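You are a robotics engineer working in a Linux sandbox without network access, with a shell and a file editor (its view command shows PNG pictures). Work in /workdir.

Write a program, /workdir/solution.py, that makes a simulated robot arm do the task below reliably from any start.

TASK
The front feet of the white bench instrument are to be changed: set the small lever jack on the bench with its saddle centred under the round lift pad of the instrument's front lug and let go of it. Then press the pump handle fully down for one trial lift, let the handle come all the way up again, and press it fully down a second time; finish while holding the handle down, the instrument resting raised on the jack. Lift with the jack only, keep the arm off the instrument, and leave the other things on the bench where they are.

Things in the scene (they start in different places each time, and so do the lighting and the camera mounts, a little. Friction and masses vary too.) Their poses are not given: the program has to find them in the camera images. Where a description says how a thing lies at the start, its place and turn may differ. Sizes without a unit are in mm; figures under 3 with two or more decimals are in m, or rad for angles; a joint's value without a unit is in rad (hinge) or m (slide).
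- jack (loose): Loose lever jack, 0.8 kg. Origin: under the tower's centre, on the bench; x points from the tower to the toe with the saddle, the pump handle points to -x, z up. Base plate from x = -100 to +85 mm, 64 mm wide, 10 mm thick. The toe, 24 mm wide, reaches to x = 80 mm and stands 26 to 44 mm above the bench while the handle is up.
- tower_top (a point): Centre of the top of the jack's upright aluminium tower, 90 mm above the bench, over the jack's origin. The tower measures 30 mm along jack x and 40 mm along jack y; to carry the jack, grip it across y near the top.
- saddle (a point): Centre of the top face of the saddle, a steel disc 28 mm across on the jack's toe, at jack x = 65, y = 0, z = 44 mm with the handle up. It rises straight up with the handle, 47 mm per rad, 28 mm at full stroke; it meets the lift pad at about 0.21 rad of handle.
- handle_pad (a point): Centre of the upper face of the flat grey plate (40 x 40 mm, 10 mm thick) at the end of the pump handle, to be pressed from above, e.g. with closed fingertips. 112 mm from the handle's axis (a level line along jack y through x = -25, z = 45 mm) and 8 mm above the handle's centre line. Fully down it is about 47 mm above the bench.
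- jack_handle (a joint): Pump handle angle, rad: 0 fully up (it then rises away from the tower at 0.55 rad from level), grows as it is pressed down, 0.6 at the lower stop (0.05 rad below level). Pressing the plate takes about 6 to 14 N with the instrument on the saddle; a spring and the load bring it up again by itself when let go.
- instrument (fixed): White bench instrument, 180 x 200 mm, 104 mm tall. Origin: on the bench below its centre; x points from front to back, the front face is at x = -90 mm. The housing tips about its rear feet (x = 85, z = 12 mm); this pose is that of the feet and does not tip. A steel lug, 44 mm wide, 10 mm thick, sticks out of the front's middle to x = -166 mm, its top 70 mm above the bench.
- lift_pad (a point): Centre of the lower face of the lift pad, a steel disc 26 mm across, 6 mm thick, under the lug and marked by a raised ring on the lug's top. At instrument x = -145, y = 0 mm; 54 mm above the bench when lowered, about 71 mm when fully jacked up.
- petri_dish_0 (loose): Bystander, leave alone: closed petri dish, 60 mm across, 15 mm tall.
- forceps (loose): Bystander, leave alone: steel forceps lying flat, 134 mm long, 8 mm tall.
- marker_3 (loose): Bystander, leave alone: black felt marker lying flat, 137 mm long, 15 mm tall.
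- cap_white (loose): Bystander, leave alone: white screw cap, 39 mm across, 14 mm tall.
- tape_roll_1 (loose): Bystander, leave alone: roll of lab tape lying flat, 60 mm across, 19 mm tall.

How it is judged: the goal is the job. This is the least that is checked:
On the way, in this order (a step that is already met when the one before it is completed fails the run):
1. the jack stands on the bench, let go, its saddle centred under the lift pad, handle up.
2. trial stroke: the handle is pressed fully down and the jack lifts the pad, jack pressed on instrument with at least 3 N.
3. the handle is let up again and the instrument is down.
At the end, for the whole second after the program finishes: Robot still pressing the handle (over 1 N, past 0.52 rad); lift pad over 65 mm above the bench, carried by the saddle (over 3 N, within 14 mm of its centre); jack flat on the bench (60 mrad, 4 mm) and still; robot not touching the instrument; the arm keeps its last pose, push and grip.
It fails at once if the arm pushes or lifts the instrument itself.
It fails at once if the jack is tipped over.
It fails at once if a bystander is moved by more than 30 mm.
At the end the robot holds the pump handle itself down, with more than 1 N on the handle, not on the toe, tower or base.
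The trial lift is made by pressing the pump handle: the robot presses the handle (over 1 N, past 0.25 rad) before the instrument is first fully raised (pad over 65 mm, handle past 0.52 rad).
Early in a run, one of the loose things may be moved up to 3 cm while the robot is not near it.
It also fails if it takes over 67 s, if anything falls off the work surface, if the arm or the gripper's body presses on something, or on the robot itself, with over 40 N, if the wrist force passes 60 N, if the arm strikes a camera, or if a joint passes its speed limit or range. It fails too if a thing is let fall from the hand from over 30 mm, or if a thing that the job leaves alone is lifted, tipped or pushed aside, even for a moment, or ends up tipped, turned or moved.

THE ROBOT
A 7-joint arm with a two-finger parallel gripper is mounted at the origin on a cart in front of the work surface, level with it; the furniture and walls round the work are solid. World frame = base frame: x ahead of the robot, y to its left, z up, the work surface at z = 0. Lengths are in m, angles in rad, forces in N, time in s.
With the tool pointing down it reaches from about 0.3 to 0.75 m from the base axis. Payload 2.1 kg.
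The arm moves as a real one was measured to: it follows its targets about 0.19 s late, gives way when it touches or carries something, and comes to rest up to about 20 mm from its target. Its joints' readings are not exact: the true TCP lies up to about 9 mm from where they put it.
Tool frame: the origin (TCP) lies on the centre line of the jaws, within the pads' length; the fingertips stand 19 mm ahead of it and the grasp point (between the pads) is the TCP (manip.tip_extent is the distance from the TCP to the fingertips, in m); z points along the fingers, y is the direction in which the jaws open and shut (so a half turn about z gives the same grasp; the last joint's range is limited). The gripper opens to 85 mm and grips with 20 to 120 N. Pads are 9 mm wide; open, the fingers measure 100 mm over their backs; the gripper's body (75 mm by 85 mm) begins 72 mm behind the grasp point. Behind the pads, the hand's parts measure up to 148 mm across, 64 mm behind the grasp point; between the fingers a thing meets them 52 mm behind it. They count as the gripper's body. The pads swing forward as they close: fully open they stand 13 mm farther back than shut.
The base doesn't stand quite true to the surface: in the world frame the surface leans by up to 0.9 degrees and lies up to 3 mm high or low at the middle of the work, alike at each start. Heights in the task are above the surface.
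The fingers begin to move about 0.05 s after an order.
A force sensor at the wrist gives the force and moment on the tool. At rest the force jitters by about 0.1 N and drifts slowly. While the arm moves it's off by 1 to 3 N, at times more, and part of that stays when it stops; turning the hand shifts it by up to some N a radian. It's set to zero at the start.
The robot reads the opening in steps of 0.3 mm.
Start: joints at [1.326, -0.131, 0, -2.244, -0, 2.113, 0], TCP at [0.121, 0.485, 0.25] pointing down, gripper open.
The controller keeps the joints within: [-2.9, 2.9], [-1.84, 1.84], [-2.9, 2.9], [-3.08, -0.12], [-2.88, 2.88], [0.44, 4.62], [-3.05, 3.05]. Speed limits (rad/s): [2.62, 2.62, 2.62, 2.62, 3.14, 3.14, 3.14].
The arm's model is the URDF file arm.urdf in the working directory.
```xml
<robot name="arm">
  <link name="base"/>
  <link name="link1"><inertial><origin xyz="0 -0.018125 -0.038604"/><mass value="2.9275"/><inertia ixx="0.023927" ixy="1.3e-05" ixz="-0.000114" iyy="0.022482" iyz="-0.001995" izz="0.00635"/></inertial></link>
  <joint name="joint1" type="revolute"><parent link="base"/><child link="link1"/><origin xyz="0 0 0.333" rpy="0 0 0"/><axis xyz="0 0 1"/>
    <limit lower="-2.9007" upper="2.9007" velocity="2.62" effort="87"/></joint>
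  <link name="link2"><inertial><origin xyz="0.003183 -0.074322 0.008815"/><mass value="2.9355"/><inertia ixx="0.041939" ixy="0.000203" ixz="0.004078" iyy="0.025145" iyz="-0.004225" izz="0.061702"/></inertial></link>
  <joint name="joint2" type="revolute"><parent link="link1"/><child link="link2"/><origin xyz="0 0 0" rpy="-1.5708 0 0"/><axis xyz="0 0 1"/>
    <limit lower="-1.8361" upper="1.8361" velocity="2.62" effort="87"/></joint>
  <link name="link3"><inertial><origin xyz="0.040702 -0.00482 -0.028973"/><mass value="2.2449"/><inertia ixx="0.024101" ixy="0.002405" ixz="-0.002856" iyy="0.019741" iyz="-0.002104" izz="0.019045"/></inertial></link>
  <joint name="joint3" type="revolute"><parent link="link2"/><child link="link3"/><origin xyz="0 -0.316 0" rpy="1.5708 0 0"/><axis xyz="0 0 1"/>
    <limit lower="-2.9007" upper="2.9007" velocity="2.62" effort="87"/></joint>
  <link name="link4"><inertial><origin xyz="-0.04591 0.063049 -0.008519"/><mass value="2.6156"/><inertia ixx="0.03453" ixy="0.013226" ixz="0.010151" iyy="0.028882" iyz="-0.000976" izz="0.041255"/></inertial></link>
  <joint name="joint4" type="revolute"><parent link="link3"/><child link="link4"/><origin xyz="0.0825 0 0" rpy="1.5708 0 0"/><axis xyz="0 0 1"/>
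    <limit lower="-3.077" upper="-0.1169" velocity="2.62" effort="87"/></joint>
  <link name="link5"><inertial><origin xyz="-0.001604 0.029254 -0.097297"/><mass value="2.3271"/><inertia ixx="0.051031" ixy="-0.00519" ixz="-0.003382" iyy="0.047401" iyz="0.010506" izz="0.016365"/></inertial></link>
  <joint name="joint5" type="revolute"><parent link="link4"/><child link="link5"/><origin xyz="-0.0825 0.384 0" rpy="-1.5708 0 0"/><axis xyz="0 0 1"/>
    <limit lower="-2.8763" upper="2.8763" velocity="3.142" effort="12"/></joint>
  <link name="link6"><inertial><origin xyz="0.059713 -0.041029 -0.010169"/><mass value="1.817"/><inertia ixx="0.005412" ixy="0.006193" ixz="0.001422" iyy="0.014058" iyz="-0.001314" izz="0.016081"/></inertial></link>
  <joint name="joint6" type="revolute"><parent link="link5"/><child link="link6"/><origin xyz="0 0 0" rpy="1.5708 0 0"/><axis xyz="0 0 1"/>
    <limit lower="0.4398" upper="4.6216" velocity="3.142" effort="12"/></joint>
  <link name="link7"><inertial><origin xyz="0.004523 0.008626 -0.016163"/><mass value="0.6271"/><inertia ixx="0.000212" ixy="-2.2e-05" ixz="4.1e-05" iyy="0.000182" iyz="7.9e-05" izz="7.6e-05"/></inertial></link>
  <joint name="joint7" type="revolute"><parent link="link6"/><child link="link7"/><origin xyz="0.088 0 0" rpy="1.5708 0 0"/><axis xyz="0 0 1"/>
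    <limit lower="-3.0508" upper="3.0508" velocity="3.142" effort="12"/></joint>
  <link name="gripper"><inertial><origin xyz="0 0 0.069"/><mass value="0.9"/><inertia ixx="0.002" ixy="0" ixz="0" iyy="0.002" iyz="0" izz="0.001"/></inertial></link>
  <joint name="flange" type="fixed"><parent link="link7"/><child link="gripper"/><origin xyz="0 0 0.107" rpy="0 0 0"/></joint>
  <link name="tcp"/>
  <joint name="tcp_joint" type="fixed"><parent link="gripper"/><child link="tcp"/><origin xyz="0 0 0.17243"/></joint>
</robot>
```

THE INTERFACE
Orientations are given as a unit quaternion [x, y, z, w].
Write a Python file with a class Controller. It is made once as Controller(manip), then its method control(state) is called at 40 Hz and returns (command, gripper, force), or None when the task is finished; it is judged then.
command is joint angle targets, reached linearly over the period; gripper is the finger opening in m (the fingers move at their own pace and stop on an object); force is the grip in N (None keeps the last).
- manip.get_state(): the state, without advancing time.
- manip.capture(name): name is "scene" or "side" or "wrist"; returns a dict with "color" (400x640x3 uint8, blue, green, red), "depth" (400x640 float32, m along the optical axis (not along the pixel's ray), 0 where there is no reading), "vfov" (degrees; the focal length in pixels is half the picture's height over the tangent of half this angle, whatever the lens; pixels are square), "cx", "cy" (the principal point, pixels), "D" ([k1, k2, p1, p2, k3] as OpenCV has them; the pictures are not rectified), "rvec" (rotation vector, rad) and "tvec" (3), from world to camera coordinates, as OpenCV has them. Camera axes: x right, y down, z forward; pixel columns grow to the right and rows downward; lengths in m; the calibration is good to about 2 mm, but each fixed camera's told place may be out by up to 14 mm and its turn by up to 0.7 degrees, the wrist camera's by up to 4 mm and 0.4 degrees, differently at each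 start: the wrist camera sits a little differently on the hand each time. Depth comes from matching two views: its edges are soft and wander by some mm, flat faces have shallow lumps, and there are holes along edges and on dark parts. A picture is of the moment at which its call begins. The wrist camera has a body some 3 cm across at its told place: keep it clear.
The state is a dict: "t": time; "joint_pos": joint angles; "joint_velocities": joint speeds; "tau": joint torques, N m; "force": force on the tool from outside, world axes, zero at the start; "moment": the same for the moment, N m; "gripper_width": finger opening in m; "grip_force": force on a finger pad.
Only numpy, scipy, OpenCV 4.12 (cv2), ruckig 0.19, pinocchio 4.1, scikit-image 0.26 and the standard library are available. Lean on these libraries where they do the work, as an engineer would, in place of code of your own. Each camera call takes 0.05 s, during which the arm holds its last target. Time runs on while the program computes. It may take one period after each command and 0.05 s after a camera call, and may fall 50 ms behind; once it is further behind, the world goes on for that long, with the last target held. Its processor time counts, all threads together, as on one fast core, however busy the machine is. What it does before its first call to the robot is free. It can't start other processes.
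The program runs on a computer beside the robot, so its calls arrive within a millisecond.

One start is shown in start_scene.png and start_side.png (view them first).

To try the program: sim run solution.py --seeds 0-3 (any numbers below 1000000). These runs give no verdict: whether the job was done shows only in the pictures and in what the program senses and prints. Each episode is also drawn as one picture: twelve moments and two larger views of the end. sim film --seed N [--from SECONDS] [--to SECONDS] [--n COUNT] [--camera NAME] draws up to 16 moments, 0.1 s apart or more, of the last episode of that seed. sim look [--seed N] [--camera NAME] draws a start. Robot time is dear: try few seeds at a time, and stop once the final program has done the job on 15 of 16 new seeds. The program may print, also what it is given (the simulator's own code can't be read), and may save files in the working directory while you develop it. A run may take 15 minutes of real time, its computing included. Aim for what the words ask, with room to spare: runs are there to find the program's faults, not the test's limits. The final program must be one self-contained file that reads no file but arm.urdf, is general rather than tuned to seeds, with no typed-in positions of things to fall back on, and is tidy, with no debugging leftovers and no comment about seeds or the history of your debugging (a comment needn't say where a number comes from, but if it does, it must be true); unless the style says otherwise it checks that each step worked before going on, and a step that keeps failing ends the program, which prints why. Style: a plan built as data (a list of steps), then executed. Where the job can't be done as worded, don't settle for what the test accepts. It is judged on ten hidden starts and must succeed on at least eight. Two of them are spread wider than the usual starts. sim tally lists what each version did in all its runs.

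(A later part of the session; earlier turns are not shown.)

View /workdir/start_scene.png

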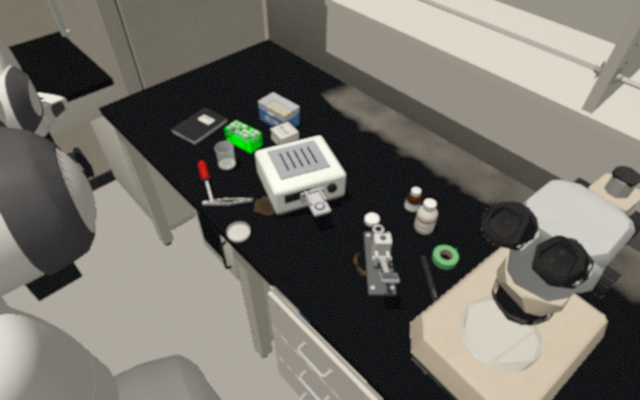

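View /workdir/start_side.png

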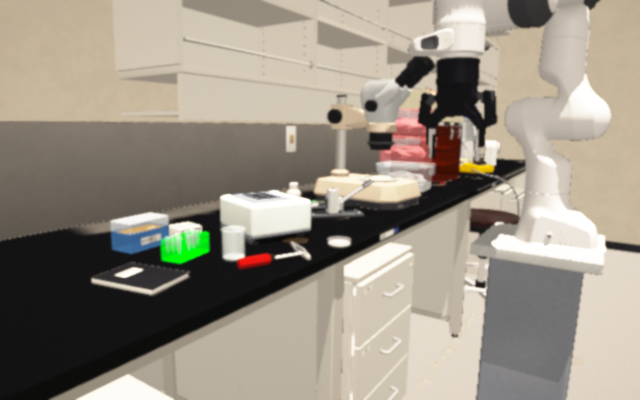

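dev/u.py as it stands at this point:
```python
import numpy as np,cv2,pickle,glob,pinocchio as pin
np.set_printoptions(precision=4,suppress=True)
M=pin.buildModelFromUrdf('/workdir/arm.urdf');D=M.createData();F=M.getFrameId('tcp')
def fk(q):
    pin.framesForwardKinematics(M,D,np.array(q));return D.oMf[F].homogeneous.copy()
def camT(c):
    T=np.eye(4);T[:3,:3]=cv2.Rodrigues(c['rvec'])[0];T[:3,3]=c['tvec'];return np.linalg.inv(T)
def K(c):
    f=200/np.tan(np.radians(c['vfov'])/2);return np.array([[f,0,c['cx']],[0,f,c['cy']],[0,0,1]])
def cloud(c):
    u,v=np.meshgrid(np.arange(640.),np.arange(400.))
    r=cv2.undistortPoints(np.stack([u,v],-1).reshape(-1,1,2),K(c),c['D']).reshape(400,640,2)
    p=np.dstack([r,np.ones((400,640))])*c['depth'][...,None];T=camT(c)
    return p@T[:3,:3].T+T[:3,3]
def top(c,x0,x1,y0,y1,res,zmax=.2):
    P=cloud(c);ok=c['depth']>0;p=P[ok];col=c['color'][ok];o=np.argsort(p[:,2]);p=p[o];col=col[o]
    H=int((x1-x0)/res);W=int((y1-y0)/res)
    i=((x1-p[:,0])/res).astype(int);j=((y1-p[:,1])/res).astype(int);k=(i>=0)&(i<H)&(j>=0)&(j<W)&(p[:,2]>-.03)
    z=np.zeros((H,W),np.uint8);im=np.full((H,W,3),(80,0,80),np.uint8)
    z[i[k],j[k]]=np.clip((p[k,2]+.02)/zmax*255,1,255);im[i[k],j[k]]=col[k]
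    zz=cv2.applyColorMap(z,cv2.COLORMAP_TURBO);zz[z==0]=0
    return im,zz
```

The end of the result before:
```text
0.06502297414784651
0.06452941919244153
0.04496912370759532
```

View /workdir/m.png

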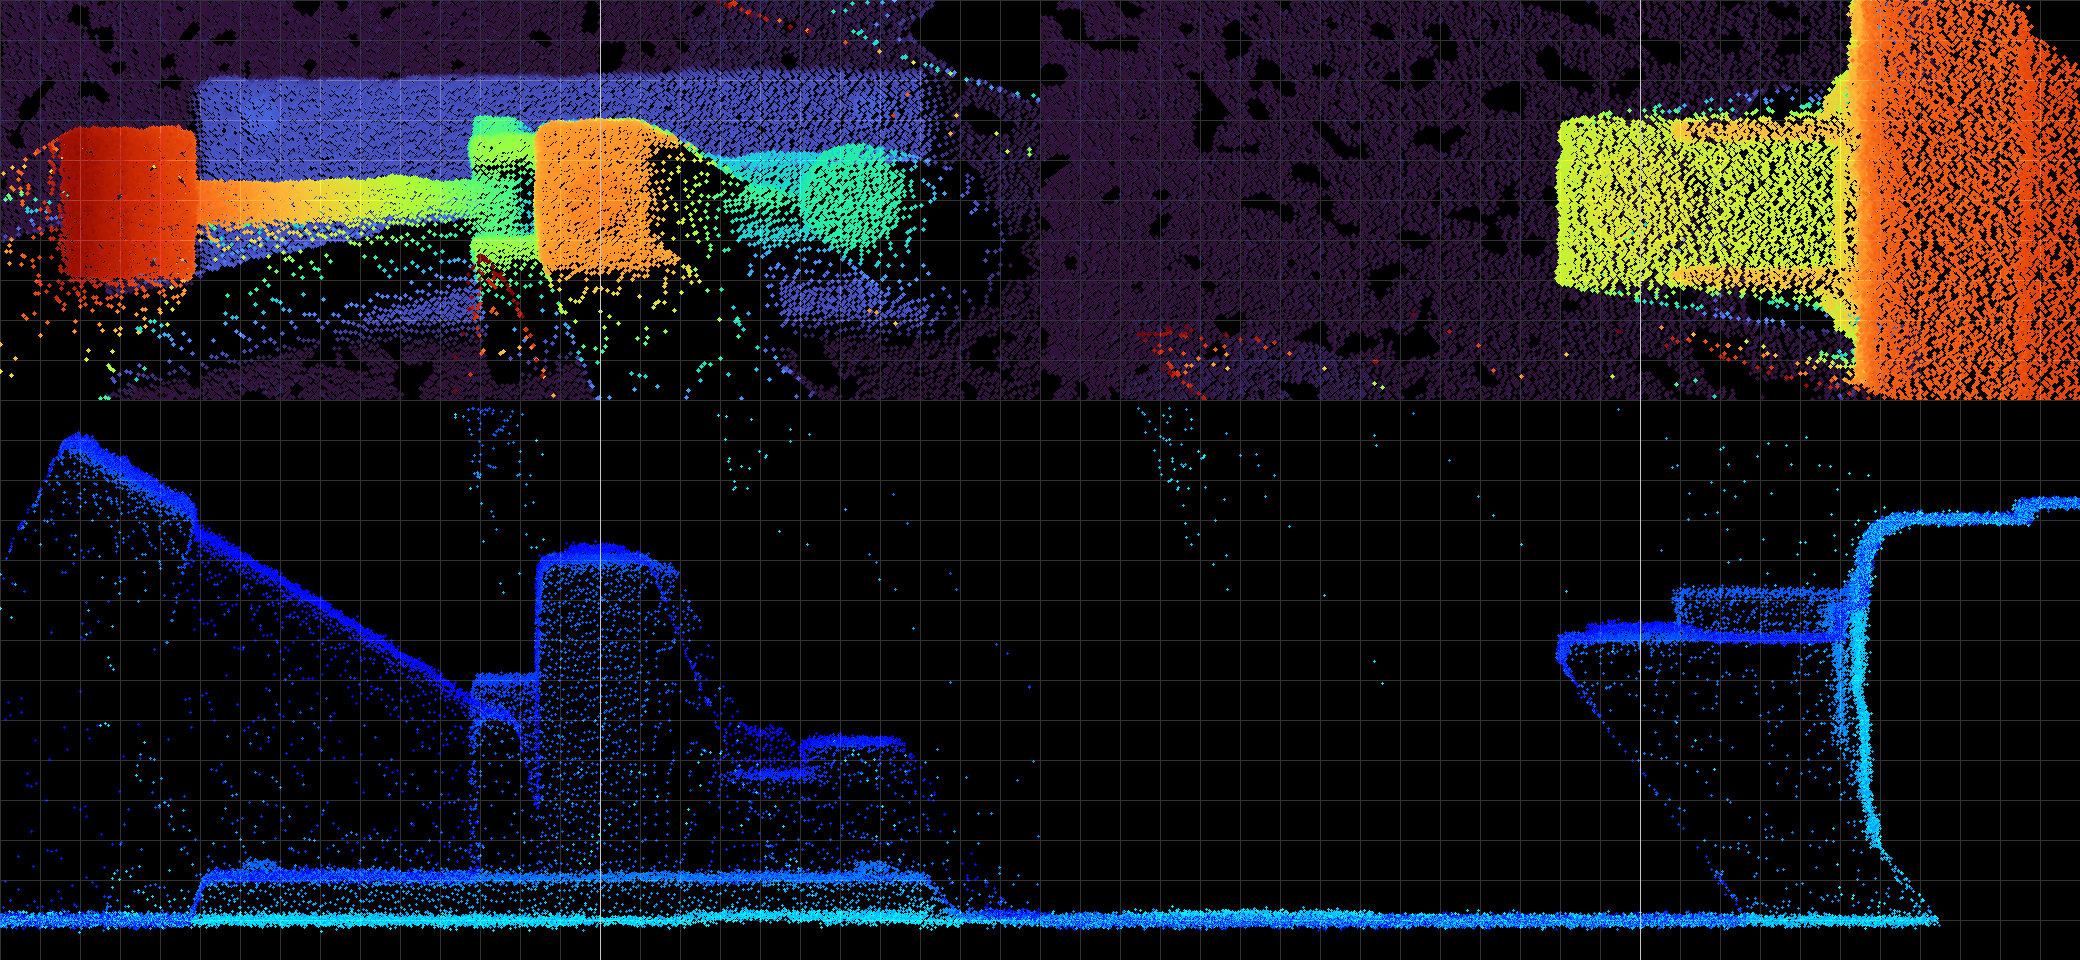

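```bash
cd /workdir; cat > solution.py <<'E'
"""Set a lever jack under the lift pad of a bench instrument and pump it twice.

The job is the list PLAN at the end of the file; Controller executes it. Poses are
pinocchio SE3s in the frame of the joint readings; units are m, rad, N and s.
"""
from collections import deque
from dataclasses import dataclass, field
from itertools import product
from typing import Callable, Optional

import cv2
import numpy as np
import pinocchio as pin
from ruckig import InputParameter, Ruckig, Trajectory
from scipy.optimize import least_squares

cv2.setNumThreads(1)

DT = 0.025
UP = np.array([0.0, 0.0, 1.0])

# The jack, in its own frame.
SADDLE_X = 0.065
TOWER_WIDTH = 0.040
JACK_WEIGHT = 0.8 * 9.81
HANDLE_AXIS = np.array([-0.025, 0.0, 0.045])
HANDLE_SLOPE = 0.55
PLATE_REACH, PLATE_RISE = 0.112, 0.008
HANDLE_STOP = 0.6
# The instrument, in a frame on the bench under its lift pad.
LUG_TOP = 0.070

OPEN, SHUT = 0.085, 0.0
GRIP_FORCE = 100.0
GRIP_HEIGHT = 0.072          # TCP above the jack's base while carrying
CARRY_HEIGHT = 0.125         # jack's base above the bench: clears the instrument
CHECK_HEIGHT = 0.025         # jack's base above the bench while the grasp is measured
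SLIDE_HEIGHT = 0.0045        # about half the gap between saddle and lift pad
CLEAR_ANGLE = -0.14          # handle angle at which the fingertips are off the plate
PUMP_RATE = 0.3
MAX_PUSH = 22.0


class StepFailed(Exception):
    """A step's check did not pass; the message says why."""


def require(condition, why):
    if not condition:
        raise StepFailed(why)


# ---------------------------------------------------------------- geometry

def pose(x=0.0, y=0.0, z=0.0, yaw=0.0, pitch=0.0, roll=0.0):
    return pin.SE3(pin.rpy.rpyToMatrix(roll, pitch, yaw), np.array([x, y, z], float))


def tool_down(x=0.0, z=0.0):
    """Tool pointing down over an object's x axis, the wrist camera on its -x side."""
    return pose(x, 0.0, z, roll=np.pi)


def from_frame(frame, points):
    return points @ frame.rotation.T + frame.translation


def to_frame(frame, points):
    return (points - frame.translation) @ frame.rotation


def yaw_of(frame):
    return np.arctan2(frame.rotation[1, 0], frame.rotation[0, 0])


def seat(frame, bench):
    """The frame stood flat on the bench plane."""
    local = bench.actInv(frame)
    return bench * pose(*local.translation[:2], yaw=yaw_of(local))


def handle_frame(angle):
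    """Frame on the handle's axis: the handle runs along -x, z is the plate's normal."""
    return pose(*HANDLE_AXIS, pitch=HANDLE_SLOPE - angle)


def handle_angle_at(points):
    """Handle angle that brings the plate's upper face to points in the jack's frame."""
    arm = points - HANDLE_AXIS
    radius = np.hypot(arm[..., 0], arm[..., 2])
    return HANDLE_SLOPE - np.arctan2(arm[..., 2], -arm[..., 0]) + np.arcsin(PLATE_RISE / radius)


class Box:
    """Box with bounds in mm in a frame of its own, its upright edges rounded."""

    def __init__(self, x, y, z, rounding=0.0, frame=pose()):
        bounds = np.array([x, y, z]) / 1000
        self.frame = frame * pose(*bounds.mean(axis=1))
        self.rounding = rounding / 1000
        self.half = np.ptp(bounds, axis=1) / 2 - [self.rounding, self.rounding, 0.0]

    def distance(self, points):
        """Signed distance of each point from the surface."""
        x, y, z = (np.abs(to_frame(self.frame, points)) - self.half).T
        return self._combine(self._combine(x, y) - self.rounding, z)

    @staticmethod
    def _combine(a, b):
        return np.hypot(np.maximum(a, 0), np.maximum(b, 0)) + np.minimum(np.maximum(a, b), 0)


class Shape:
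    """Union of boxes, with probes of its height above the bench for finding it."""

    def __init__(self, name, boxes, origin_height, probe_x, probe_y):
        self.name, self.boxes, self.origin_height = name, boxes, origin_height
        levels = np.arange(0.0, 0.13, 0.002)
        grid = np.stack(np.meshgrid(probe_x / 1000, probe_y / 1000, levels, indexing="ij"), -1)
        inside = (self.distance(grid.reshape(-1, 3)) < 1e-6).reshape(-1, len(levels))
        self.probe_xy = grid[:, :, 0, :2].reshape(-1, 2)
        self.probe_height = (inside * levels).max(axis=1)
        # Each band of heights counts the same, so that small tall parts matter.
        band = np.digitize(self.probe_height, [0.004, 0.02, 0.085])
        self.probe_weight = 1 / np.bincount(band)[band] / len(set(band))

    def distance(self, points):
        return np.min([box.distance(points) for box in self.boxes], axis=0)


JACK = Shape("jack", [
    Box((-100, 85), (-32, 32), (0, 10)),                             # base plate
    Box((-15, 15), (-20, 20), (0, 90.5), 2),                         # tower
    Box((-32, -15), (9, 17), (0, 60)),                               # cheeks of the pivot
    Box((-32, -15), (-17, -9), (0, 60)),
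    Box((15, 80), (-12, 12), (26, 36)),                              # toe
    Box((51, 79), (-14, 14), (36, 44), 14),                          # saddle
    Box((-92, 0), (-6, 6), (-5, 5), frame=handle_frame(0)),          # handle
    Box((-132, -92), (-20, 20), (-2, 8), 3, frame=handle_frame(0)),  # plate
], 0.090, np.arange(-126, 100, 12.0), np.array([-44.0, -26, -11, 0, 11, 26, 44]))

INSTRUMENT = Shape("instrument", [
    Box((-21, 55), (-22, 22), (60, 70.5), 2),                        # lug
    Box((9, 55), (16, 20), (70, 82)),                                # ribs on the lug
    Box((9, 55), (-20, -16), (70, 82)),
    Box((55, 235), (-100, 100), (12, 100), 12),                      # housing
], LUG_TOP, np.array([-50.0, -32, -14, 0, 14, 30, 72, 100, 140, 180]),
    np.array([-84.0, -60, -34, -11, 0, 11, 34, 60, 84]))


# -------------------------------------------------------------- perception

class View:
    """One depth picture as points in the frame of the bench plane that it shows."""

    CELL = 0.004
    TURNS = np.radians(np.arange(-180, 180, 5))

    def __init__(self, picture, hand):
        depth = picture["depth"]
        rows, cols = np.nonzero(depth > 0)
        focal = depth.shape[0] / 2 / np.tan(np.radians(picture["vfov"]) / 2)
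        lens = np.array([[focal, 0, picture["cx"]], [0, focal, picture["cy"]], [0, 0, 1]])
        pixels = np.column_stack([cols, rows]).astype(np.float32)
        rays = cv2.undistortPoints(pixels[:, None], lens, picture["D"])[:, 0]
        camera = pin.SE3(cv2.Rodrigues(picture["rvec"])[0], np.ravel(picture["tvec"])).inverse()
        points = from_frame(camera, np.column_stack([rays, np.ones(len(rays))])
                            * depth[rows, cols, None])

        # Pixels on a jump in depth float between the two surfaces.
        near = cv2.erode(np.where(depth > 0, depth, np.float32(9)), np.ones((3, 3)))
        jump = cv2.dilate(depth, np.ones((3, 3))) - near > 0.006 + 0.015 * depth
        keep = ~jump[rows, cols] & ~self._on_hand(to_frame(hand, points))
        self.bench = self._fit_bench(points[keep][::7])
        self.points = to_frame(self.bench, points[keep])
        self.eye = self.bench.actInv(camera).translation

    @staticmethod
    def _on_hand(local):
        """Which points, in the tool frame, are fingers or body (not a thing between the pads)."""
        x, y, z = local.T
        body = (np.abs(x) < 0.05) & (np.abs(y) < 0.09) & (z < -0.03)
        fingers = (np.abs(x) < 0.025) & (np.abs(y) > 0.018) & (np.abs(y) < 0.07) & (z < 0.025)
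        return body | fingers

    @staticmethod
    def _fit_bench(points):
        reach = np.hypot(points[:, 0], points[:, 1])
        points = points[(np.abs(points[:, 2]) < 0.035) & (reach > 0.3) & (reach < 0.9)]
        require(len(points) > 300, "the bench is not in view")
        terms = np.column_stack([points[:, :2], np.ones(len(points))])
        plane = np.array([0.0, 0.0, np.median(points[:, 2])])
        for band in (0.015, 0.008, 0.005, 0.003, 0.0025):
            on = np.abs(terms @ plane - points[:, 2]) < band
            plane = np.linalg.lstsq(terms[on], points[on, 2], rcond=None)[0]
        return pose(z=plane[2], pitch=-np.arctan(plane[0]), roll=np.arctan(plane[1]))

    def search(self, shape, near=None):
        """Rough pose of a shape: the place and turn at which its probes best match the heights."""
        size = 640
        cells = np.floor(self.points[:, :2] / self.CELL).astype(int) + size // 2
        use = (np.abs(self.points[:, :2]).max(axis=1) < 1.0) & (np.abs(self.points[:, 2] - 0.065) < 0.08)
        heights = np.full(size * size, np.nan, np.float32)
        np.fmax.at(heights, cells[use] @ [size, 1], self.points[use, 2].astype(np.float32))

        spots = np.flatnonzero(np.abs(heights - shape.origin_height) < 0.006)
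        xy = (np.column_stack(np.divmod(spots, size)) - size // 2 + 0.5) * self.CELL
        if near is None:
            wanted = np.abs(np.linalg.norm(xy, axis=1) - 0.55) < 0.28
        else:
            wanted = np.linalg.norm(xy - self.bench.actInv(near).translation[:2], axis=1) < 0.07
        spots, xy = spots[wanted], xy[wanted]
        require(len(spots), f"the {shape.name} is not in view")

        scores = []
        for turn in self.TURNS:
            probes = shape.probe_xy @ pose(yaw=turn).rotation[:2, :2].T
            offsets = np.round(probes / self.CELL).astype(int) @ [size, 1]
            error = np.abs(heights[spots[:, None] + offsets] - shape.probe_height.astype(np.float32))
            scores.append(((error < 0.007) - 0.5 * (error > 0.012)) @ shape.probe_weight)
        turn, spot = np.unravel_index(np.argmax(scores), np.shape(scores))
        require(scores[turn][spot] > 0.3, f"nothing in view has the shape of the {shape.name}")
        return self.bench * pose(*xy[spot], yaw=self.TURNS[turn])

    def fit(self, shape, guess, standing=True):
        """Refine a pose so that the points lie on the shape; in 6 degrees unless it is standing."""
        frame = self.bench.actInv(seat(guess, self.bench) if standing else guess)
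        points = self.points[(self.points[:, 2] > 0.005)
                             & (np.linalg.norm(self.points - frame.translation, axis=1) < 0.19)]
        points = points[::max(1, len(points) // 12000)]

        def moved(p):
            return frame * (pose(p[0], p[1], yaw=p[2]) if standing else pose(*p))

        for band, scale in ((0.012, 0.003), (0.004, 0.001)):
            close = points[np.abs(shape.distance(to_frame(frame, points))) < band]
            require(len(close) > 300, f"too little of the {shape.name} is in view")
            close = close[::max(1, len(close) // 3000)]
            result = least_squares(
                lambda p: shape.distance(to_frame(moved(p), close)), np.zeros(3 if standing else 6),
                loss="cauchy", f_scale=scale, x_scale="jac", ftol=1e-4, max_nfev=15)
            frame = moved(result.x)
        require(np.median(np.abs(result.fun)) < 0.002, f"the {shape.name} does not fit its model")
        return self.bench * frame

    def locate(self, shape, near):
        return self.fit(shape, self.search(shape, near))

    def points_in(self, frame):
        return to_frame(self.bench.actInv(frame), self.points)

    def handle_angle(self, jack):
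        points = self.points_in(jack)
        radius = np.hypot(*(points - HANDLE_AXIS)[:, ::2].T)
        plate = points[(np.abs(points[:, 1]) < 0.014) & (np.abs(radius - PLATE_REACH) < 0.014)
                       & (points[:, 0] < -0.06) & (points[:, 2] > 0.03)]
        require(len(plate) > 30, "the handle's plate is not in view")
        return np.median(handle_angle_at(plate))

    def lug_height(self, pad):
        points = self.points_in(pad)
        top = points[(np.abs(points[:, :2]).max(axis=1) < 0.018) & (points[:, 2] > 0.055)]
        require(len(top) > 30, "the lug is not in view")
        return np.median(top[:, 2])

    def obstacles(self, known=(), above=0.004):
        """Points on things other than the known (shape, pose) pairs, and past the bench's edge."""
        off_bench = self.points[self.points[:, 2] < -0.03]
        rays = off_bench - self.eye
        drop = self.eye - rays * (self.eye[2] / rays[:, 2:]) + 0.005 * UP
        points = np.vstack([self.points[self.points[:, 2] > above], drop])
        points = points[np.abs(points).max(axis=1) < 1.0]
        keys = np.round(points / 0.005).astype(int) @ [1 << 20, 1 << 10, 1]
        _, first, count = np.unique(keys, return_index=True, return_counts=True)
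        points = from_frame(self.bench, points[first[count >= 3]])
        for shape, frame in known:
            points = points[shape.distance(to_frame(frame, points)) > 0.010]
        return points


# --------------------------------------------------------------- placement

# Room needed, as columns in the jack's frame that start at the lowest height that is in the way.
ROOM_TO_CARRY = [
    Box((-100, 85), (-32, 32), (-900, 900)),     # base plate
    Box((-140, -100), (-22, 22), (80, 900)),     # raised handle
    Box((-95, 65), (-75, 75), (120, 900)),       # hand, camera and wrist
]
ROOM_TO_PUMP = [
    Box((-160, -100), (-22, 22), (30, 900)),     # lowered handle
    Box((-12, 12), (-55, 55), (45, 900)),        # open fingers
    Box((-230, -70), (-75, 75), (120, 900)),     # hand, camera and wrist
]
LUG_OUTLINE = np.array([(x, y, 60) for x in range(-21, 56, 4) for y in (-22, -11, 0, 11, 22)]) / 1000
LUG_MARGIN = 0.012


def clearance(room, jack, points):
    local = to_frame(jack, points)
    return min(box.distance(local).min(initial=1.0) for box in room)


def clear_of_lug(jack, pad):
    """Whether the jack can go straight up or down here."""
    return clearance(ROOM_TO_CARRY[:1], jack, from_frame(pad, LUG_OUTLINE)) > LUG_MARGIN


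def under_pad(pad, turn):
    return pad * pose(yaw=turn) * pose(-SADDLE_X)


def choose_placement(pad, obstacles):
    """The jack's turn about the pad, and the shift from which to slide it in, with room all round."""
    points = to_frame(pad, obstacles)
    points = points[np.linalg.norm(points[:, :2] + [0.12, 0.0], axis=1) < 0.26]
    options = []
    for turn in np.linspace(-0.7, 0.7, 15):
        goal = under_pad(pose(), turn)
        room_at_goal = clearance(ROOM_TO_CARRY + ROOM_TO_PUMP, goal, points)
        for bearing, length in product((0.0, -0.5, 0.5, -1.0, 1.0), (0.056, 0.075)):
            shift = -length * np.array([np.cos(bearing), np.sin(bearing), 0.0])
            if clear_of_lug(pose(*shift) * goal, pose()):
                room = min([room_at_goal] + [clearance(ROOM_TO_CARRY, pose(*shift * share) * goal, points)
                                             for share in (0.5, 1.0)])
                merit = min(room, 0.02) - 0.01 * abs(turn) - 0.002 * abs(bearing) - 0.05 * length
                options.append((merit, room, turn, shift))
    _, room, turn, shift = max(options, key=lambda option: option[0])
    require(room > 0.003, "there is no room for the jack in front of the instrument")
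    return turn, shift


# ------------------------------------------------------------------ motion

class Arm:
    """Tracks a tool pose. The joint targets lead the wanted joint angles by the torque needed
    (inertia, damping, friction, load) over the stiffness of the arm's own servo."""

    # The arm's servo and friction, identified from logged motion.
    JOINT_STIFFNESS = np.diag([40.0, 30, 50, 25, 35, 25, 10])
    JOINT_DAMPING = np.diag([4.0, 6, 5, 5, 3, 2, 1])
    FLANGE_STIFFNESS = np.diag([400.0] * 3 + [15.0] * 3)
    FLANGE_DAMPING = np.diag([37.0] * 3 + [2.0] * 3)
    FRICTION = np.array([0.75, 1.15, 0.75, 1.0, 0.5, 0.85, 0.46])
    FRICTION_BIAS = np.array([0.26, -1.2, 0.3, 0.85, 0.0, 0.0, 0.0])
    DELAY_TICKS = 4

    FRICTION_SHARE = 0.8
    FRICTION_BAND = 0.004
    TRIM_RATE = 2.0
    MAX_TRIM = np.array([3.0, 4.0, 3.0, 4.0, 1.5, 1.5, 0.8])
    LOWER = np.array([-2.9, -1.84, -2.9, -3.08, -2.88, 0.44, -3.05]) + 0.02
    UPPER = np.array([2.9, 1.84, 2.9, -0.12, 2.88, 4.62, 3.05]) - 0.02

    def __init__(self):
        self.model = pin.buildModelFromUrdf("arm.urdf")
        self.data = self.model.createData()
        self.tcp = self.model.getFrameId("tcp")
        self.flange = self.model.getFrameId("gripper")
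        self.state = self.target = self.wanted = None
        self.forces = deque(maxlen=4)
        self.trim = np.zeros(7)
        self.trimming = True             # off in contact, where the trim would wind up
        self.effort = np.zeros(3)        # force that the tool is to exert
        self.opening = OPEN

    def sense(self, state):
        self.state = state
        self.forces.append(state["force"])
        if self.target is None:
            self.target = self.pose
            self.wanted = deque([np.array(state["joint_pos"])] * self.DELAY_TICKS, self.DELAY_TICKS)

    @property
    def pose(self):
        return self._forward(self.state["joint_pos"])

    @property
    def force(self):
        return np.mean(self.forces, axis=0)

    def _forward(self, q):
        pin.framesForwardKinematics(self.model, self.data, q)
        return self.data.oMf[self.tcp].copy()

    def _jacobian(self, q, frame):
        return pin.computeFrameJacobian(self.model, self.data, q, frame, pin.LOCAL_WORLD_ALIGNED)

    def _inverse(self, target, q):
        """Joint angles near q for a tool pose, with joint 3 at zero (elbow upright)."""
        for _ in range(3):
            now = self._forward(q)
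            error = np.r_[target.translation - now.translation,
                          pin.log3(target.rotation @ now.rotation.T), -q[2]]
            q = q + np.linalg.solve(np.vstack([self._jacobian(q, self.tcp), np.eye(7)[2]]), error)
        return q

    def reaches(self, target):
        q = self.wanted[-1]
        for _ in range(4):
            q = np.clip(self._inverse(target, q), self.LOWER, self.UPPER)
        return np.linalg.norm(pin.log6(self._forward(q).actInv(target)).vector) < 1e-3

    def command(self):
        q = self._inverse(self.target, self.wanted[-1])
        speed = (q - self.wanted[-1]) / DT
        acceleration = (q - 2 * self.wanted[-1] + self.wanted[-2]) / DT ** 2
        error = self.wanted[0] - self.state["joint_pos"]
        self.wanted.append(q)

        flange = self._jacobian(q, self.flange)
        stiffness = self.JOINT_STIFFNESS + flange.T @ self.FLANGE_STIFFNESS @ flange
        damping = self.JOINT_DAMPING + flange.T @ self.FLANGE_DAMPING @ flange
        if self.trimming:
            self.trim = np.clip(self.trim + self.TRIM_RATE * DT * stiffness @ error,
                                -self.MAX_TRIM, self.MAX_TRIM)
        heading = np.clip((0.3 * speed + error) / self.FRICTION_BAND, -1, 1)
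        inertial = pin.crba(self.model, self.data, q) @ np.clip(acceleration, -4, 4)
        torque = (inertial + damping @ speed + self.trim
                  + self.FRICTION_SHARE * self.FRICTION * heading + self.FRICTION_BIAS
                  + self._jacobian(q, self.tcp)[:3].T @ self.effort)
        return np.clip(q + np.linalg.solve(stiffness, torque), self.LOWER, self.UPPER)

    def move(self, goal, speed=0.3, guard=None):
        """Move the tool in a straight line; fail if the force changes by more than guard."""
        require(self.reaches(goal), "the pose is out of the arm's reach")
        start, free_force = self.target, self.force
        shift = goal.translation - start.translation
        turn = pin.log3(goal.rotation @ start.rotation.T)
        length = max(np.linalg.norm(shift), 0.3 * np.linalg.norm(turn), 1e-4)
        for share in timing(length, speed, 0.6):
            self.target = pin.SE3(pin.exp3(share * turn) @ start.rotation, start.translation + share * shift)
            yield
            if guard and np.linalg.norm(self.force - free_force) > guard:
                self.target = self.pose
                raise StepFailed("the hand met something on its way")

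    def settle(self, tolerance=0.001, timeout=1.2):
        """Wait until the tool is still and within tolerance of its target, or for the timeout."""
        trail = deque(maxlen=5)
        for _ in range(round(timeout / DT)):
            yield
            trail.append(self.pose.translation)
            if (len(trail) == trail.maxlen and np.linalg.norm(trail[-1] - trail[0]) < 0.0004
                    and np.linalg.norm(trail[-1] - self.target.translation) < tolerance):
                return

    def ramp_effort(self, effort, duration):
        for self.effort in np.linspace(self.effort, effort, round(duration / DT)):
            yield

    def set_fingers(self, opening):
        """Order an opening and wait until the fingers have stopped."""
        self.opening = opening
        widths = deque(maxlen=8)
        for _ in range(round(2.5 / DT)):
            yield
            widths.append(self.state["gripper_width"])
            if abs(widths[-1] - opening) < 0.002 or (len(widths) == widths.maxlen and np.ptp(widths) < 0.0005):
                return


def timing(length, speed, acceleration):
    """The share of a path covered at each tick of a jerk-limited move from rest to rest."""
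    request, trajectory = InputParameter(1), Trajectory(1)
    request.current_position, request.target_position = [0.0], [length]
    request.max_velocity, request.max_acceleration = [speed], [acceleration]
    request.max_jerk = [4 * acceleration]
    Ruckig(1).calculate(request, trajectory)
    for tick in range(1, int(trajectory.duration / DT) + 2):
        yield trajectory.at_time(min(tick * DT, trajectory.duration))[0][0] / length


# ----------------------------------------------------------------- the job

class Job:
    """What is known of the scene, and the steps. A step is a generator that yields once a tick."""

    LOOK = tool_down(-0.015, 0.16)   # from here the wrist camera sees the whole jack and the lug

    def __init__(self, manip):
        self.manip, self.arm = manip, Arm()
        self.jack = self.pad = None      # poses on the bench
        self.turn = self.shift = None    # the placement: see choose_placement
        self.grasp = None                # the tool in the frame of the jack that it holds
        self.obstacles = {}              # points, by the view that they were seen in
        self.empty_force = None

    def view(self, camera):
        return View(self.manip.capture(camera), self.arm.pose)

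    def look_from(self, frame):
        self.arm.opening = OPEN
        yield from self.arm.move(frame * self.LOOK, guard=12)
        yield from self.arm.settle(tolerance=0.01)
        return self.view("wrist")

    def carry_to(self, jack, **options):
        yield from self.arm.move(jack * self.grasp, **options)

    def off_centre(self):
        """How far the saddle is from the pad's centre line."""
        return np.linalg.norm(self.pad.actInv(self.jack * pose(SADDLE_X)).translation[:2])

    def survey(self):
        yield
        view = self.view("scene")
        self.jack, self.pad = view.search(JACK), view.search(INSTRUMENT)
        tall = view.obstacles(above=0.14)
        self.obstacles["scene"] = tall[tall[:, 2] > 0.1]

    def find_pad(self):
        view = yield from self.look_from(under_pad(self.pad, 0.0))
        self.pad = view.locate(INSTRUMENT, self.pad)
        self.obstacles["pad"] = view.obstacles([(INSTRUMENT, self.pad)])

    def find_jack(self):
        view = yield from self.look_from(self.jack)
        self.jack = view.locate(JACK, self.jack)
        self.obstacles["jack"] = view.obstacles([(INSTRUMENT, self.pad)])

    def plan_placement(self):
        points = np.vstack(list(self.obstacles.values()))
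        points = points[JACK.distance(to_frame(self.jack, points)) > 0.012]
        self.turn, self.shift = choose_placement(self.pad, points)
        yield

    def grip_tower(self):
        arm = self.arm
        self.grasp = tool_down(-0.003, GRIP_HEIGHT)
        yield from arm.move(self.jack * pose(z=0.055) * self.grasp, guard=10)
        yield from arm.move(self.jack * self.grasp, speed=0.1, guard=10)
        yield from arm.settle()
        self.empty_force, arm.trimming = arm.force, False
        yield from arm.set_fingers(SHUT)
        width = arm.state["gripper_width"]
        require(abs(width - TOWER_WIDTH) < 0.004, f"the fingers closed to {width * 1000:.0f} mm, not on the tower")

    def lift_jack(self):
        arm = self.arm
        yield from arm.ramp_effort(JACK_WEIGHT * UP, 0.4)
        arm.trimming = True
        yield from self.carry_to(self.jack * pose(z=SLIDE_HEIGHT), speed=0.03)
        yield from arm.settle(tolerance=0.002, timeout=0.6)
        weight = (self.empty_force - arm.force) @ UP
        require(weight > 0.3 * JACK_WEIGHT, f"the hand bears only {weight:.1f} N of the jack's weight")

    def carry_jack(self):
        """Bring the jack over everything to where it slides in; not needed for a small correction."""
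        if self.off_centre() < 0.02:
            return
        start = self.jack
        while not clear_of_lug(start, self.pad):
            start = start * pose(-0.005)
        if start is not self.jack:
            yield from self.carry_to(start * pose(z=SLIDE_HEIGHT), speed=0.06, guard=8)
        entry = under_pad(self.pad * pose(*self.shift), self.turn)
        yield from self.carry_to(start * pose(z=CARRY_HEIGHT), guard=12)
        yield from self.carry_to(entry * pose(z=CARRY_HEIGHT), guard=12)
        yield from self.carry_to(entry * pose(z=CHECK_HEIGHT), speed=0.15, guard=10)
        yield from self.arm.settle(tolerance=0.003)
        self.jack = entry

    def measure_grasp(self):
        """See how the jack sits in the hand and how the bench lies under it."""
        yield
        view, hand = self.view("wrist"), self.arm.pose
        grasp = view.fit(JACK, hand * self.grasp.inverse(), standing=False).actInv(hand)
        slip = pin.log3(grasp.rotation @ self.grasp.rotation.T)
        require(np.linalg.norm(slip) < 0.15, "the jack has turned in the hand")
        self.grasp = grasp
        self.jack, self.pad = seat(self.jack, view.bench), seat(self.pad, view.bench)

    def slide_under(self):
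        yield from self.carry_to(self.jack * pose(z=SLIDE_HEIGHT), speed=0.06, guard=10)
        yield from self.arm.settle()
        goal = under_pad(self.pad, self.turn)
        yield from self.carry_to(goal * pose(z=SLIDE_HEIGHT), speed=0.05, guard=8)
        yield from self.arm.settle(tolerance=0.0007)
        self.jack = goal

    def set_down(self):
        arm = self.arm
        hanging, arm.trimming = arm.force, False
        yield from self.carry_to(self.jack * pose(z=-0.001), speed=0.015)
        yield from arm.ramp_effort(-1.0 * UP, 0.5)
        yield from arm.settle(tolerance=0.005)
        relief = (arm.force - hanging) @ UP
        require(relief > 0.4 * JACK_WEIGHT, f"the bench took only {relief:.1f} N of the jack's weight")

    def let_go(self):
        arm = self.arm
        arm.target, arm.effort = arm.pose, np.zeros(3)
        arm.wanted.extend([arm._inverse(arm.target, arm.wanted[-1])] * arm.DELAY_TICKS)
        yield from arm.set_fingers(OPEN)
        arm.trimming = True
        require(arm.state["gripper_width"] > OPEN - 0.005, "the fingers did not open")
        yield from arm.move(arm.target * pose(z=-0.05), guard=10)

    def inspect(self, tolerance):
        """Check that the saddle is centred, the handle up and the instrument down."""
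        view = yield from self.look_from(self.jack)
        self.jack, self.pad = view.locate(JACK, self.jack), view.fit(INSTRUMENT, self.pad)
        self.turn = yaw_of(self.pad.actInv(self.jack))
        off, angle, lug = self.off_centre(), view.handle_angle(self.jack), view.lug_height(self.pad)
        print(f"  saddle {off * 1000:.1f} mm off centre, handle at {angle:.2f} rad, lug {lug * 1000:.0f} mm high")
        require(off < tolerance, "the saddle is not centred under the pad")
        require(angle < 0.05, "the handle is not up")
        require(lug < LUG_TOP + 0.005, "the instrument is not down")

    def tool_on_plate(self, angle):
        """Tool pose that has the shut fingertips on the middle of the handle's plate."""
        x, _, z = (handle_frame(angle) * pose(-PLATE_REACH, 0.0, PLATE_RISE)).translation
        return self.jack * tool_down(x, z + self.manip.tip_extent)

    def pressed_angle(self):
        tip = self.arm.pose * pose(z=self.manip.tip_extent)
        return handle_angle_at(self.jack.actInv(tip).translation)

    def follow_handle(self, angle):
        """Aim at a handle angle, pushing as hard as the handle pushes back; returns that force."""
        arm = self.arm
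        normal = (self.jack * handle_frame(self.pressed_angle())).rotation[:, 2]
        push = (arm.force - self.empty_force) @ normal
        arm.target = self.tool_on_plate(angle)
        arm.effort = arm.effort + 0.3 * (-np.clip(push, 0.0, MAX_PUSH) * normal - arm.effort)
        return push

    def reach_handle(self):
        arm = self.arm
        arm.opening = SHUT
        above = self.tool_on_plate(CLEAR_ANGLE)
        yield from arm.move(above * pose(z=-0.012), guard=10)
        yield from arm.set_fingers(SHUT)
        require(arm.state["gripper_width"] < 0.004, "the fingers did not shut")
        yield from arm.move(above, speed=0.1, guard=10)
        yield from arm.settle(tolerance=0.0015)
        self.empty_force = arm.force

    def press_handle(self):
        """Follow the plate's arc until the handle stands against its stop."""
        self.arm.trimming = False
        aim, trail, loads = CLEAR_ANGLE, deque(maxlen=10), []
        for tick in range(round(8.0 / DT)):
            angle = self.pressed_angle()
            trail.append(angle)
            aim = min(aim + PUMP_RATE * DT * min(1.0, (tick + 1) / 8), angle + 0.08, HANDLE_STOP + 0.08)
            push = self.follow_handle(aim)
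            if 0.33 < angle < 0.48:
                loads.append(push)
            load = np.median(loads) if loads else 0.0
            if angle > 0.5 and np.ptp(trail) < 0.006 and push > min(load + 5.0, MAX_PUSH):
                break
            yield
        else:
            raise StepFailed(f"the handle found no stop (at {angle:.2f} rad with {push:.1f} N)")
        print(f"  lifted with {load:.1f} N, stopped at {angle:.2f} rad with {push:.1f} N")
        require(abs(angle - HANDLE_STOP) < 0.07, "the handle is not at its lower stop")
        require(load > 4.0, "the handle went down without the instrument's weight on the saddle")

    def hold_handle(self, duration):
        start = self.pressed_angle()
        for _ in range(round(duration / DT)):
            yield
        push = (self.arm.force - self.empty_force) @ UP
        require(push > 4.0 and abs(self.pressed_angle() - start) < 0.02, "the handle was not held down")

    def raise_handle(self):
        """Ride up with the handle until the fingertips are off it."""
        arm = self.arm
        start = handle_angle_at(self.jack.actInv(arm.target * pose(z=self.manip.tip_extent)).translation)
        for share in timing(start - CLEAR_ANGLE, 1.3 * PUMP_RATE, 1.5):
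            self.follow_handle(start + share * (CLEAR_ANGLE - start))
            yield
        yield from arm.ramp_effort(np.zeros(3), 0.15)
        arm.trimming = True
        yield from arm.move(arm.target * pose(z=-0.015))


# ---------------------------------------------------------------- the plan

@dataclass
class Step:
    name: str
    action: Callable
    arguments: dict = field(default_factory=dict)
    undo: tuple = ()                 # actions that make things safe after the step has failed
    resume: Optional[str] = None     # the step to go on from after that; by default the same
    tries: int = 3


PLAN = [
    Step("survey the bench", Job.survey),
    Step("find the lift pad", Job.find_pad),
    Step("find the jack", Job.find_jack),
    Step("plan the placement", Job.plan_placement, resume="find the lift pad", tries=2),
    Step("grip the tower", Job.grip_tower, undo=(Job.let_go,), resume="find the jack"),
    Step("lift the jack", Job.lift_jack, resume="find the jack"),
    Step("carry the jack", Job.carry_jack, tries=1),
    Step("measure the grasp", Job.measure_grasp),
    Step("slide the saddle under the pad", Job.slide_under),
    Step("set the jack down", Job.set_down),
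    Step("let go", Job.let_go),
    Step("check the placement", Job.inspect, {"tolerance": 0.004}, resume="grip the tower"),
    Step("reach for the handle", Job.reach_handle),
    Step("trial stroke", Job.press_handle, undo=(Job.raise_handle,), resume="check the placement"),
    Step("hold the trial lift", Job.hold_handle, {"duration": 0.4}, (Job.raise_handle,), "check the placement"),
    Step("let the handle up", Job.raise_handle),
    Step("check after the trial", Job.inspect, {"tolerance": 0.007}, resume="grip the tower"),
    Step("reach for the handle again", Job.reach_handle),
    Step("second stroke", Job.press_handle, undo=(Job.raise_handle,), resume="check after the trial"),
    Step("hold the lift", Job.hold_handle, {"duration": 0.6}, (Job.raise_handle,), "check after the trial"),
]


class Controller:
    def __init__(self, manip):
        self.job = Job(manip)
        self.progress = self.execute(PLAN)

    def execute(self, plan):
        names = [step.name for step in plan]
        failures = dict.fromkeys(names, 0)
        index = 0
        while index < len(plan):
            step = plan[index]
            print(f"{self.job.arm.state['t']:5.1f} s  {step.name}")
            try:
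                yield from step.action(self.job, **step.arguments)
                index += 1
            except StepFailed as failure:
                failures[step.name] += 1
                print(f"  failed: {failure}")
                for action in step.undo:
                    yield from action(self.job)
                require(failures[step.name] < step.tries, f"could not {step.name}: {failure}")
                index = names.index(step.resume or step.name)
        print("Done: the instrument rests raised on the jack.")

    def control(self, state):
        arm = self.job.arm
        arm.sense(state)
        try:
            next(self.progress)
        except StopIteration:
            return None
        except StepFailed as failure:
            print(f"Giving up: {failure}")
            return None
        return arm.command(), arm.opening, GRIP_FORCE
E
cat > dev/offsim.py <<'E'
import sys;sys.path[:0]=['.','dev']
from u import *
import solution as S
from collections import deque
def run(fs=1.,**kw):
    arm=S.Arm()
    for k,v in kw.items(): setattr(arm,k,v)
    q=np.array([1.326,-.131,0,-2.244,0,2.113,0]);v=np.zeros(7);Fc=np.array([0.75,1.2,0.78,1.0,0.6,0.86,0.46])*fs;bias=np.array([.26,-1.29,.33,.87,0,0,0])*fs
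    arma=np.diag([.25,.3,.22,.05,.05,.05,.03]);out=[];cm=deque([q.copy()]*5,5);errs=[]
    def prog():
        for x,y,z,yaw,sp in[(.55,.15,.16,1.2,.3),(.55,0,.16,.3,.3),(.56,0,.127,.3,.3),(.56,0,.072,.3,.1),(.56,0,.2,.3,.3),(.53,.1,.2,1.2,.3),(.53,.1,.097,1.2,.15),(.53,.1,.077,1.2,.06),(.55,.152,.077,1.2,.05),(.553,.15,.077,1.2,.05)]:
            errs.clear();yield from arm.move(S.pose(x,y,z,yaw)*S.tool_down(),sp);n=len(errs);yield from arm.settle()
            out.append((max(errs)*1e3,errs[-1]*1e3,(len(errs)-n)*.025))
    arm.sense(dict(joint_pos=q.copy(),force=np.zeros(3)));g=prog();vm=0
    for _ in g:
        cm.append(arm.command());J=arm._jacobian(q,arm.flange);K=arm.JOINT_STIFFNESS+J.T@arm.FLANGE_STIFFNESS@J;B=arm.JOINT_DAMPING+J.T@arm.FLANGE_DAMPING@J
        Mi=np.linalg.inv(pin.crba(M,D,q)+arma+.005*B);f=np.zeros(7)
        for i in range(5):
            c=cm[0]+(cm[1]-cm[0])*(i+1)/5
            v=v+.005*Mi@(K@(c-q)-B@v-bias+f)
            for it in range(4):
                for j in range(7):
                    n=np.clip(f[j]-v[j]/(.005*Mi[j,j]),-Fc[j],Fc[j]);v=v+.005*Mi[:,j]*(n-f[j]);f[j]=n
            q=q+.005*v
        vm=max(vm,abs(v).max())
        arm.sense(dict(joint_pos=q.copy(),force=np.zeros(3)));errs.append(np.linalg.norm(fk(q)[:3,3]-fk(arm.wanted[0])[:3,3]))
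    o=np.array(out);print(fs,kw,'vmax %.2f'%vm,'\n  max',o[:,0].round(1),'end',o[:,1].round(1),'T',o[:,2].sum().round(1))
for kw in({},dict(FRICTION_BAND=.008),dict(FRICTION_BAND=.002),dict(TRIM_RATE=1.),dict(TRIM_RATE=3.),dict(FRICTION_SHARE=.6),dict(FRICTION_SHARE=.95)):
    for fs in(.8,1,1.25):run(fs,**kw)
E
python3 dev/offsim.py
cat > dev/p.py <<'E'
import sys,time;sys.path[:0]=['.','dev']
from u import *
import solution as S
def sh(T):return (T.translation.round(4),round(S.yaw_of(T),3))
for f in sorted(glob.glob('data/s_*')):
    d=pickle.load(open(f,'rb'));t=time.process_time();v=S.View(d['scene'],pin.SE3(fk(d['state']['joint_pos'])));t1=time.process_time()
    print(sh(v.search(S.JACK)),sh(v.search(S.INSTRUMENT)),len(v.obstacles(above=.14)),t1-t,time.process_time()-t1)
log,caps=pickle.load(open('data/sur.pkl','rb'))
for c in caps:
    v=S.View(c,pin.SE3(fk(c['q'])))
    for s,n in((S.JACK,S.pose(.57,.02)),(S.INSTRUMENT,S.pose(.6,.2))):
        t=time.process_time()
        try:T=v.locate(s,n);print(s.name,sh(T*S.pose(z=.093 if s is S.JACK else .0735)),sh(T*S.pose(.065,z=.045))[0],v.handle_angle(T) if s is S.JACK else v.lug_height(T),time.process_time()-t)
        except S.StepFailed as e:print(e)
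E
OMP_NUM_THREADS=1 python3 dev/p.py
```

```text
0.8 {} vmax 0.82 
  max [2.8 1.9 2.8 2.7 4.  3.4 2.5 3.1 3.7 0.9] end [1.  0.7 1.  0.1 1.  0.5 1.  1.  0.7 0.9] T 6.1
1 {} vmax 0.82 
  max [3.6 3.3 2.9 2.9 4.4 3.2 2.7 4.2 3.1 1. ] end [1.4 0.7 1.  1.  0.9 0.6 1.4 1.4 0.7 0.5] T 5.6
1.25 {} vmax 0.84 
  max [5.  3.7 3.9 3.4 4.9 5.4 3.4 5.2 2.9 1.7] end [1.2 1.  0.5 0.2 0.4 1.  1.2 1.  1.  1. ] T 8.5
0.8 {'FRICTION_BAND': 0.008} vmax 0.82 
  max [2.9 4.7 2.4 4.2 4.3 3.5 2.6 3.7 3.  0.8] end [1.1 0.7 1.  0.9 1.  0.7 1.4 1.3 0.6 0.4] T 6.4
1 {'FRICTION_BAND': 0.008} vmax 0.83 
  max [3.5 3.9 3.5 3.5 5.  3.8 2.6 4.6 2.9 1.2] end [1.4 0.9 1.  1.1 1.  0.7 1.3 1.3 0.9 0.8] T 6.8
1.25 {'FRICTION_BAND': 0.008} vmax 0.84 
  max [5.  4.2 4.3 3.8 5.2 5.8 3.8 6.5 5.7 3. ] end [1.7 1.  0.8 0.9 0.8 1.  1.1 1.  1.4 1.3] T 9.8
0.8 {'FRICTION_BAND': 0.002} vmax 0.81 
  max [2.8 1.4 2.8 2.4 4.  2.6 2.5 2.3 2.1 1. ] end [1.  0.7 1.  0.8 0.9 0.5 1.  0.  0.7 1. ] T 4.6
1 {'FRICTION_BAND': 0.002} vmax 0.82 
  max [3.6 2.3 2.6 2.7 4.3 3.2 2.8 3.6 2.2 0.9] end [1.  0.7 1.  1.  0.3 0.6 1.  1.  0.7 0.4] T 5.1
1.25 {'FRICTION_BAND': 0.002} vmax 0.84 
  max [5.  3.1 4.2 3.5 4.6 5.1 3.2 4.8 2.8 1.6] end [0.8 0.9 0.6 0.1 1.  1.  1.3 1.3 0.8 0.9] T 7.3
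0.8 {'TRIM_RATE': 1.0} vmax 0.80 
  max [2.5 1.5 2.2 2.1 3.9 2.2 2.4 1.7 2.8 1. ] end [1.  0.5 1.  0.7 1.3 0.6 1.2 1.4 1.  0.6] T 6.8
1 {'TRIM_RATE': 1.0} vmax 0.82 
  max [3.  2.1 3.  2.5 3.4 2.  2.9 3.  1.6 1.1] end [1.6 0.6 0.9 1.  1.  0.3 1.  1.1 0.8 0.7] T 6.0
1.25 {'TRIM_RATE': 1.0} vmax 0.83 
  max [5.1 5.  5.2 3.2 5.3 5.  5.5 2.6 3.  1.7] end [2.1 0.7 2.1 2.1 1.1 0.5 1.  0.4 0.8 1. ] T 6.6
0.8 {'TRIM_RATE': 3.0} vmax 0.83 
  max [3.1 2.8 2.6 2.9 4.  2.9 2.4 3.5 2.8 1.2] end [0.7 1.  0.7 1.  0.7 0.7 1.  0.4 0.7 1. ] T 4.8
1 {'TRIM_RATE': 3.0} vmax 0.85 
  max [3.3 3.  3.2 3.2 5.  4.6 3.  4.1 2.2 1. ] end [1.  1.  1.  1.  1.  0.7 0.9 0.8 0.6 0.4] T 5.2
1.25 {'TRIM_RATE': 3.0} vmax 0.87 
  max [4.7 4.7 4.8 4.2 5.9 6.  2.4 5.1 3.7 1.7] end [1.  1.  0.6 0.6 1.  1.4 1.  0.9 0.6 1. ] T 8.4
0.8 {'FRICTION_SHARE': 0.6} vmax 0.82 
  max [3.5 3.2 2.7 2.8 4.5 2.9 2.6 4.1 2.9 0.9] end [1.3 0.7 1.  1.  0.9 0.6 1.3 1.3 0.7 0.5] T 6.0
1 {'FRICTION_SHARE': 0.6} vmax 0.84 
  max [4.4 3.1 4.1 3.2 4.6 4.9 3.1 4.8 2.9 1.5] end [1.1 1.  0.5 0.2 0.4 1.  1.2 1.3 0.8 1. ] T 7.8
1.25 {'FRICTION_SHARE': 0.6} vmax 0.85 
  max [7.  5.2 5.1 4.2 6.3 7.4 4.8 6.5 4.8 3. ] end [1.1 1.  0.4 0.3 0.5 1.2 1.1 0.5 1.3 1.4] T 10.4
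0.8 {'FRICTION_SHARE': 0.95} vmax 0.81 
  max [2.9 1.6 4.3 2.5 4.  3.1 2.6 3.7 3.  1.8] end [1.2 0.8 1.  1.  1.  0.8 1.1 0.8 0.6 0.7] T 6.4
1 {'FRICTION_SHARE': 0.95} vmax 0.82 
  max [2.8 3.3 2.4 2.5 4.1 3.9 2.5 3.7 3.6 0.8] end [1.1 0.7 1.  1.  1.  0.6 1.  1.1 0.7 0.6] T 6.0
1.25 {'FRICTION_SHARE': 0.95} vmax 0.83 
  max [3.8 3.1 3.8 2.7 4.5 4.1 3.4 4.6 2.9 1.3] end [1.3 0.9 0.7 0.6 0.5 0.8 1.3 1.5 0.8 0.9] T 5.9
(array([0.542 , 0.03  , 0.0018]), np.float64(0.0)) (array([0.558 , 0.226 , 0.0021]), np.float64(1.222)) 15752 0.053529541000000014 0.11927997800000001
(array([ 0.526 , -0.03  ,  0.0003]), np.float64(-0.087)) (array([ 0.53  ,  0.178 , -0.0027]), np.float64(1.222)) 15599 0.04373178 0.10886713599999998
(array([ 0.526,  0.074, -0.   ]), np.float64(0.349)) (array([ 0.618,  0.298, -0.001]), np.float64(1.309)) 15857 0.035535651 0.11124279800000003
(array([0.5619, 0.038 , 0.0099]), np.float64(0.611)) (array([0.5939, 0.206 , 0.0095]), np.float64(0.785)) 15715 0.0358662609999999 0.11894972699999995
the handle's plate is not in view
instrument (array([0.6072, 0.2019, 0.0829]), np.float64(0.935)) [0.6464 0.2538 0.0543] 0.07203130067194904 0.06677068799999986
the handle's plate is not in view
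instrument (array([0.6069, 0.2023, 0.0828]), np.float64(0.937)) [0.646  0.2542 0.0543] 0.071907653870713 0.06730064699999994
the jack is not in view
instrument (array([0.6054, 0.2033, 0.0823]), np.float64(0.939)) [0.6444 0.2553 0.0539] 0.07195557410515145 0.06888914000000002
jack (array([0.5786, 0.0199, 0.1029]), np.float64(0.654)) [0.6308 0.0582 0.0546] -0.0020535848968176867 0.09081412499999986
instrument (array([0.6103, 0.1975, 0.0792]), np.float64(0.937)) [0.6491 0.2492 0.0498] 0.07190622566160673 0.06605780800000005
jack (array([0.5774, 0.0214, 0.1027]), np.float64(0.653)) [0.6297 0.0597 0.0545] -0.00261340548678142 0.07870946099999987
instrument (array([0.6082, 0.1996, 0.0792]), np.float64(0.938)) [0.6471 0.2513 0.0499] 0.07185866889748366 0.07538853499999987
jack (array([0.5781, 0.0209, 0.1024]), np.float64(0.65)) [0.6305 0.059  0.0542] -0.0013872033954295537 0.08692524099999988
instrument (array([0.6087, 0.1994, 0.0788]), np.float64(0.939)) [0.6475 0.2511 0.0495] 0.07189747053573793 0.06708079700000003
```

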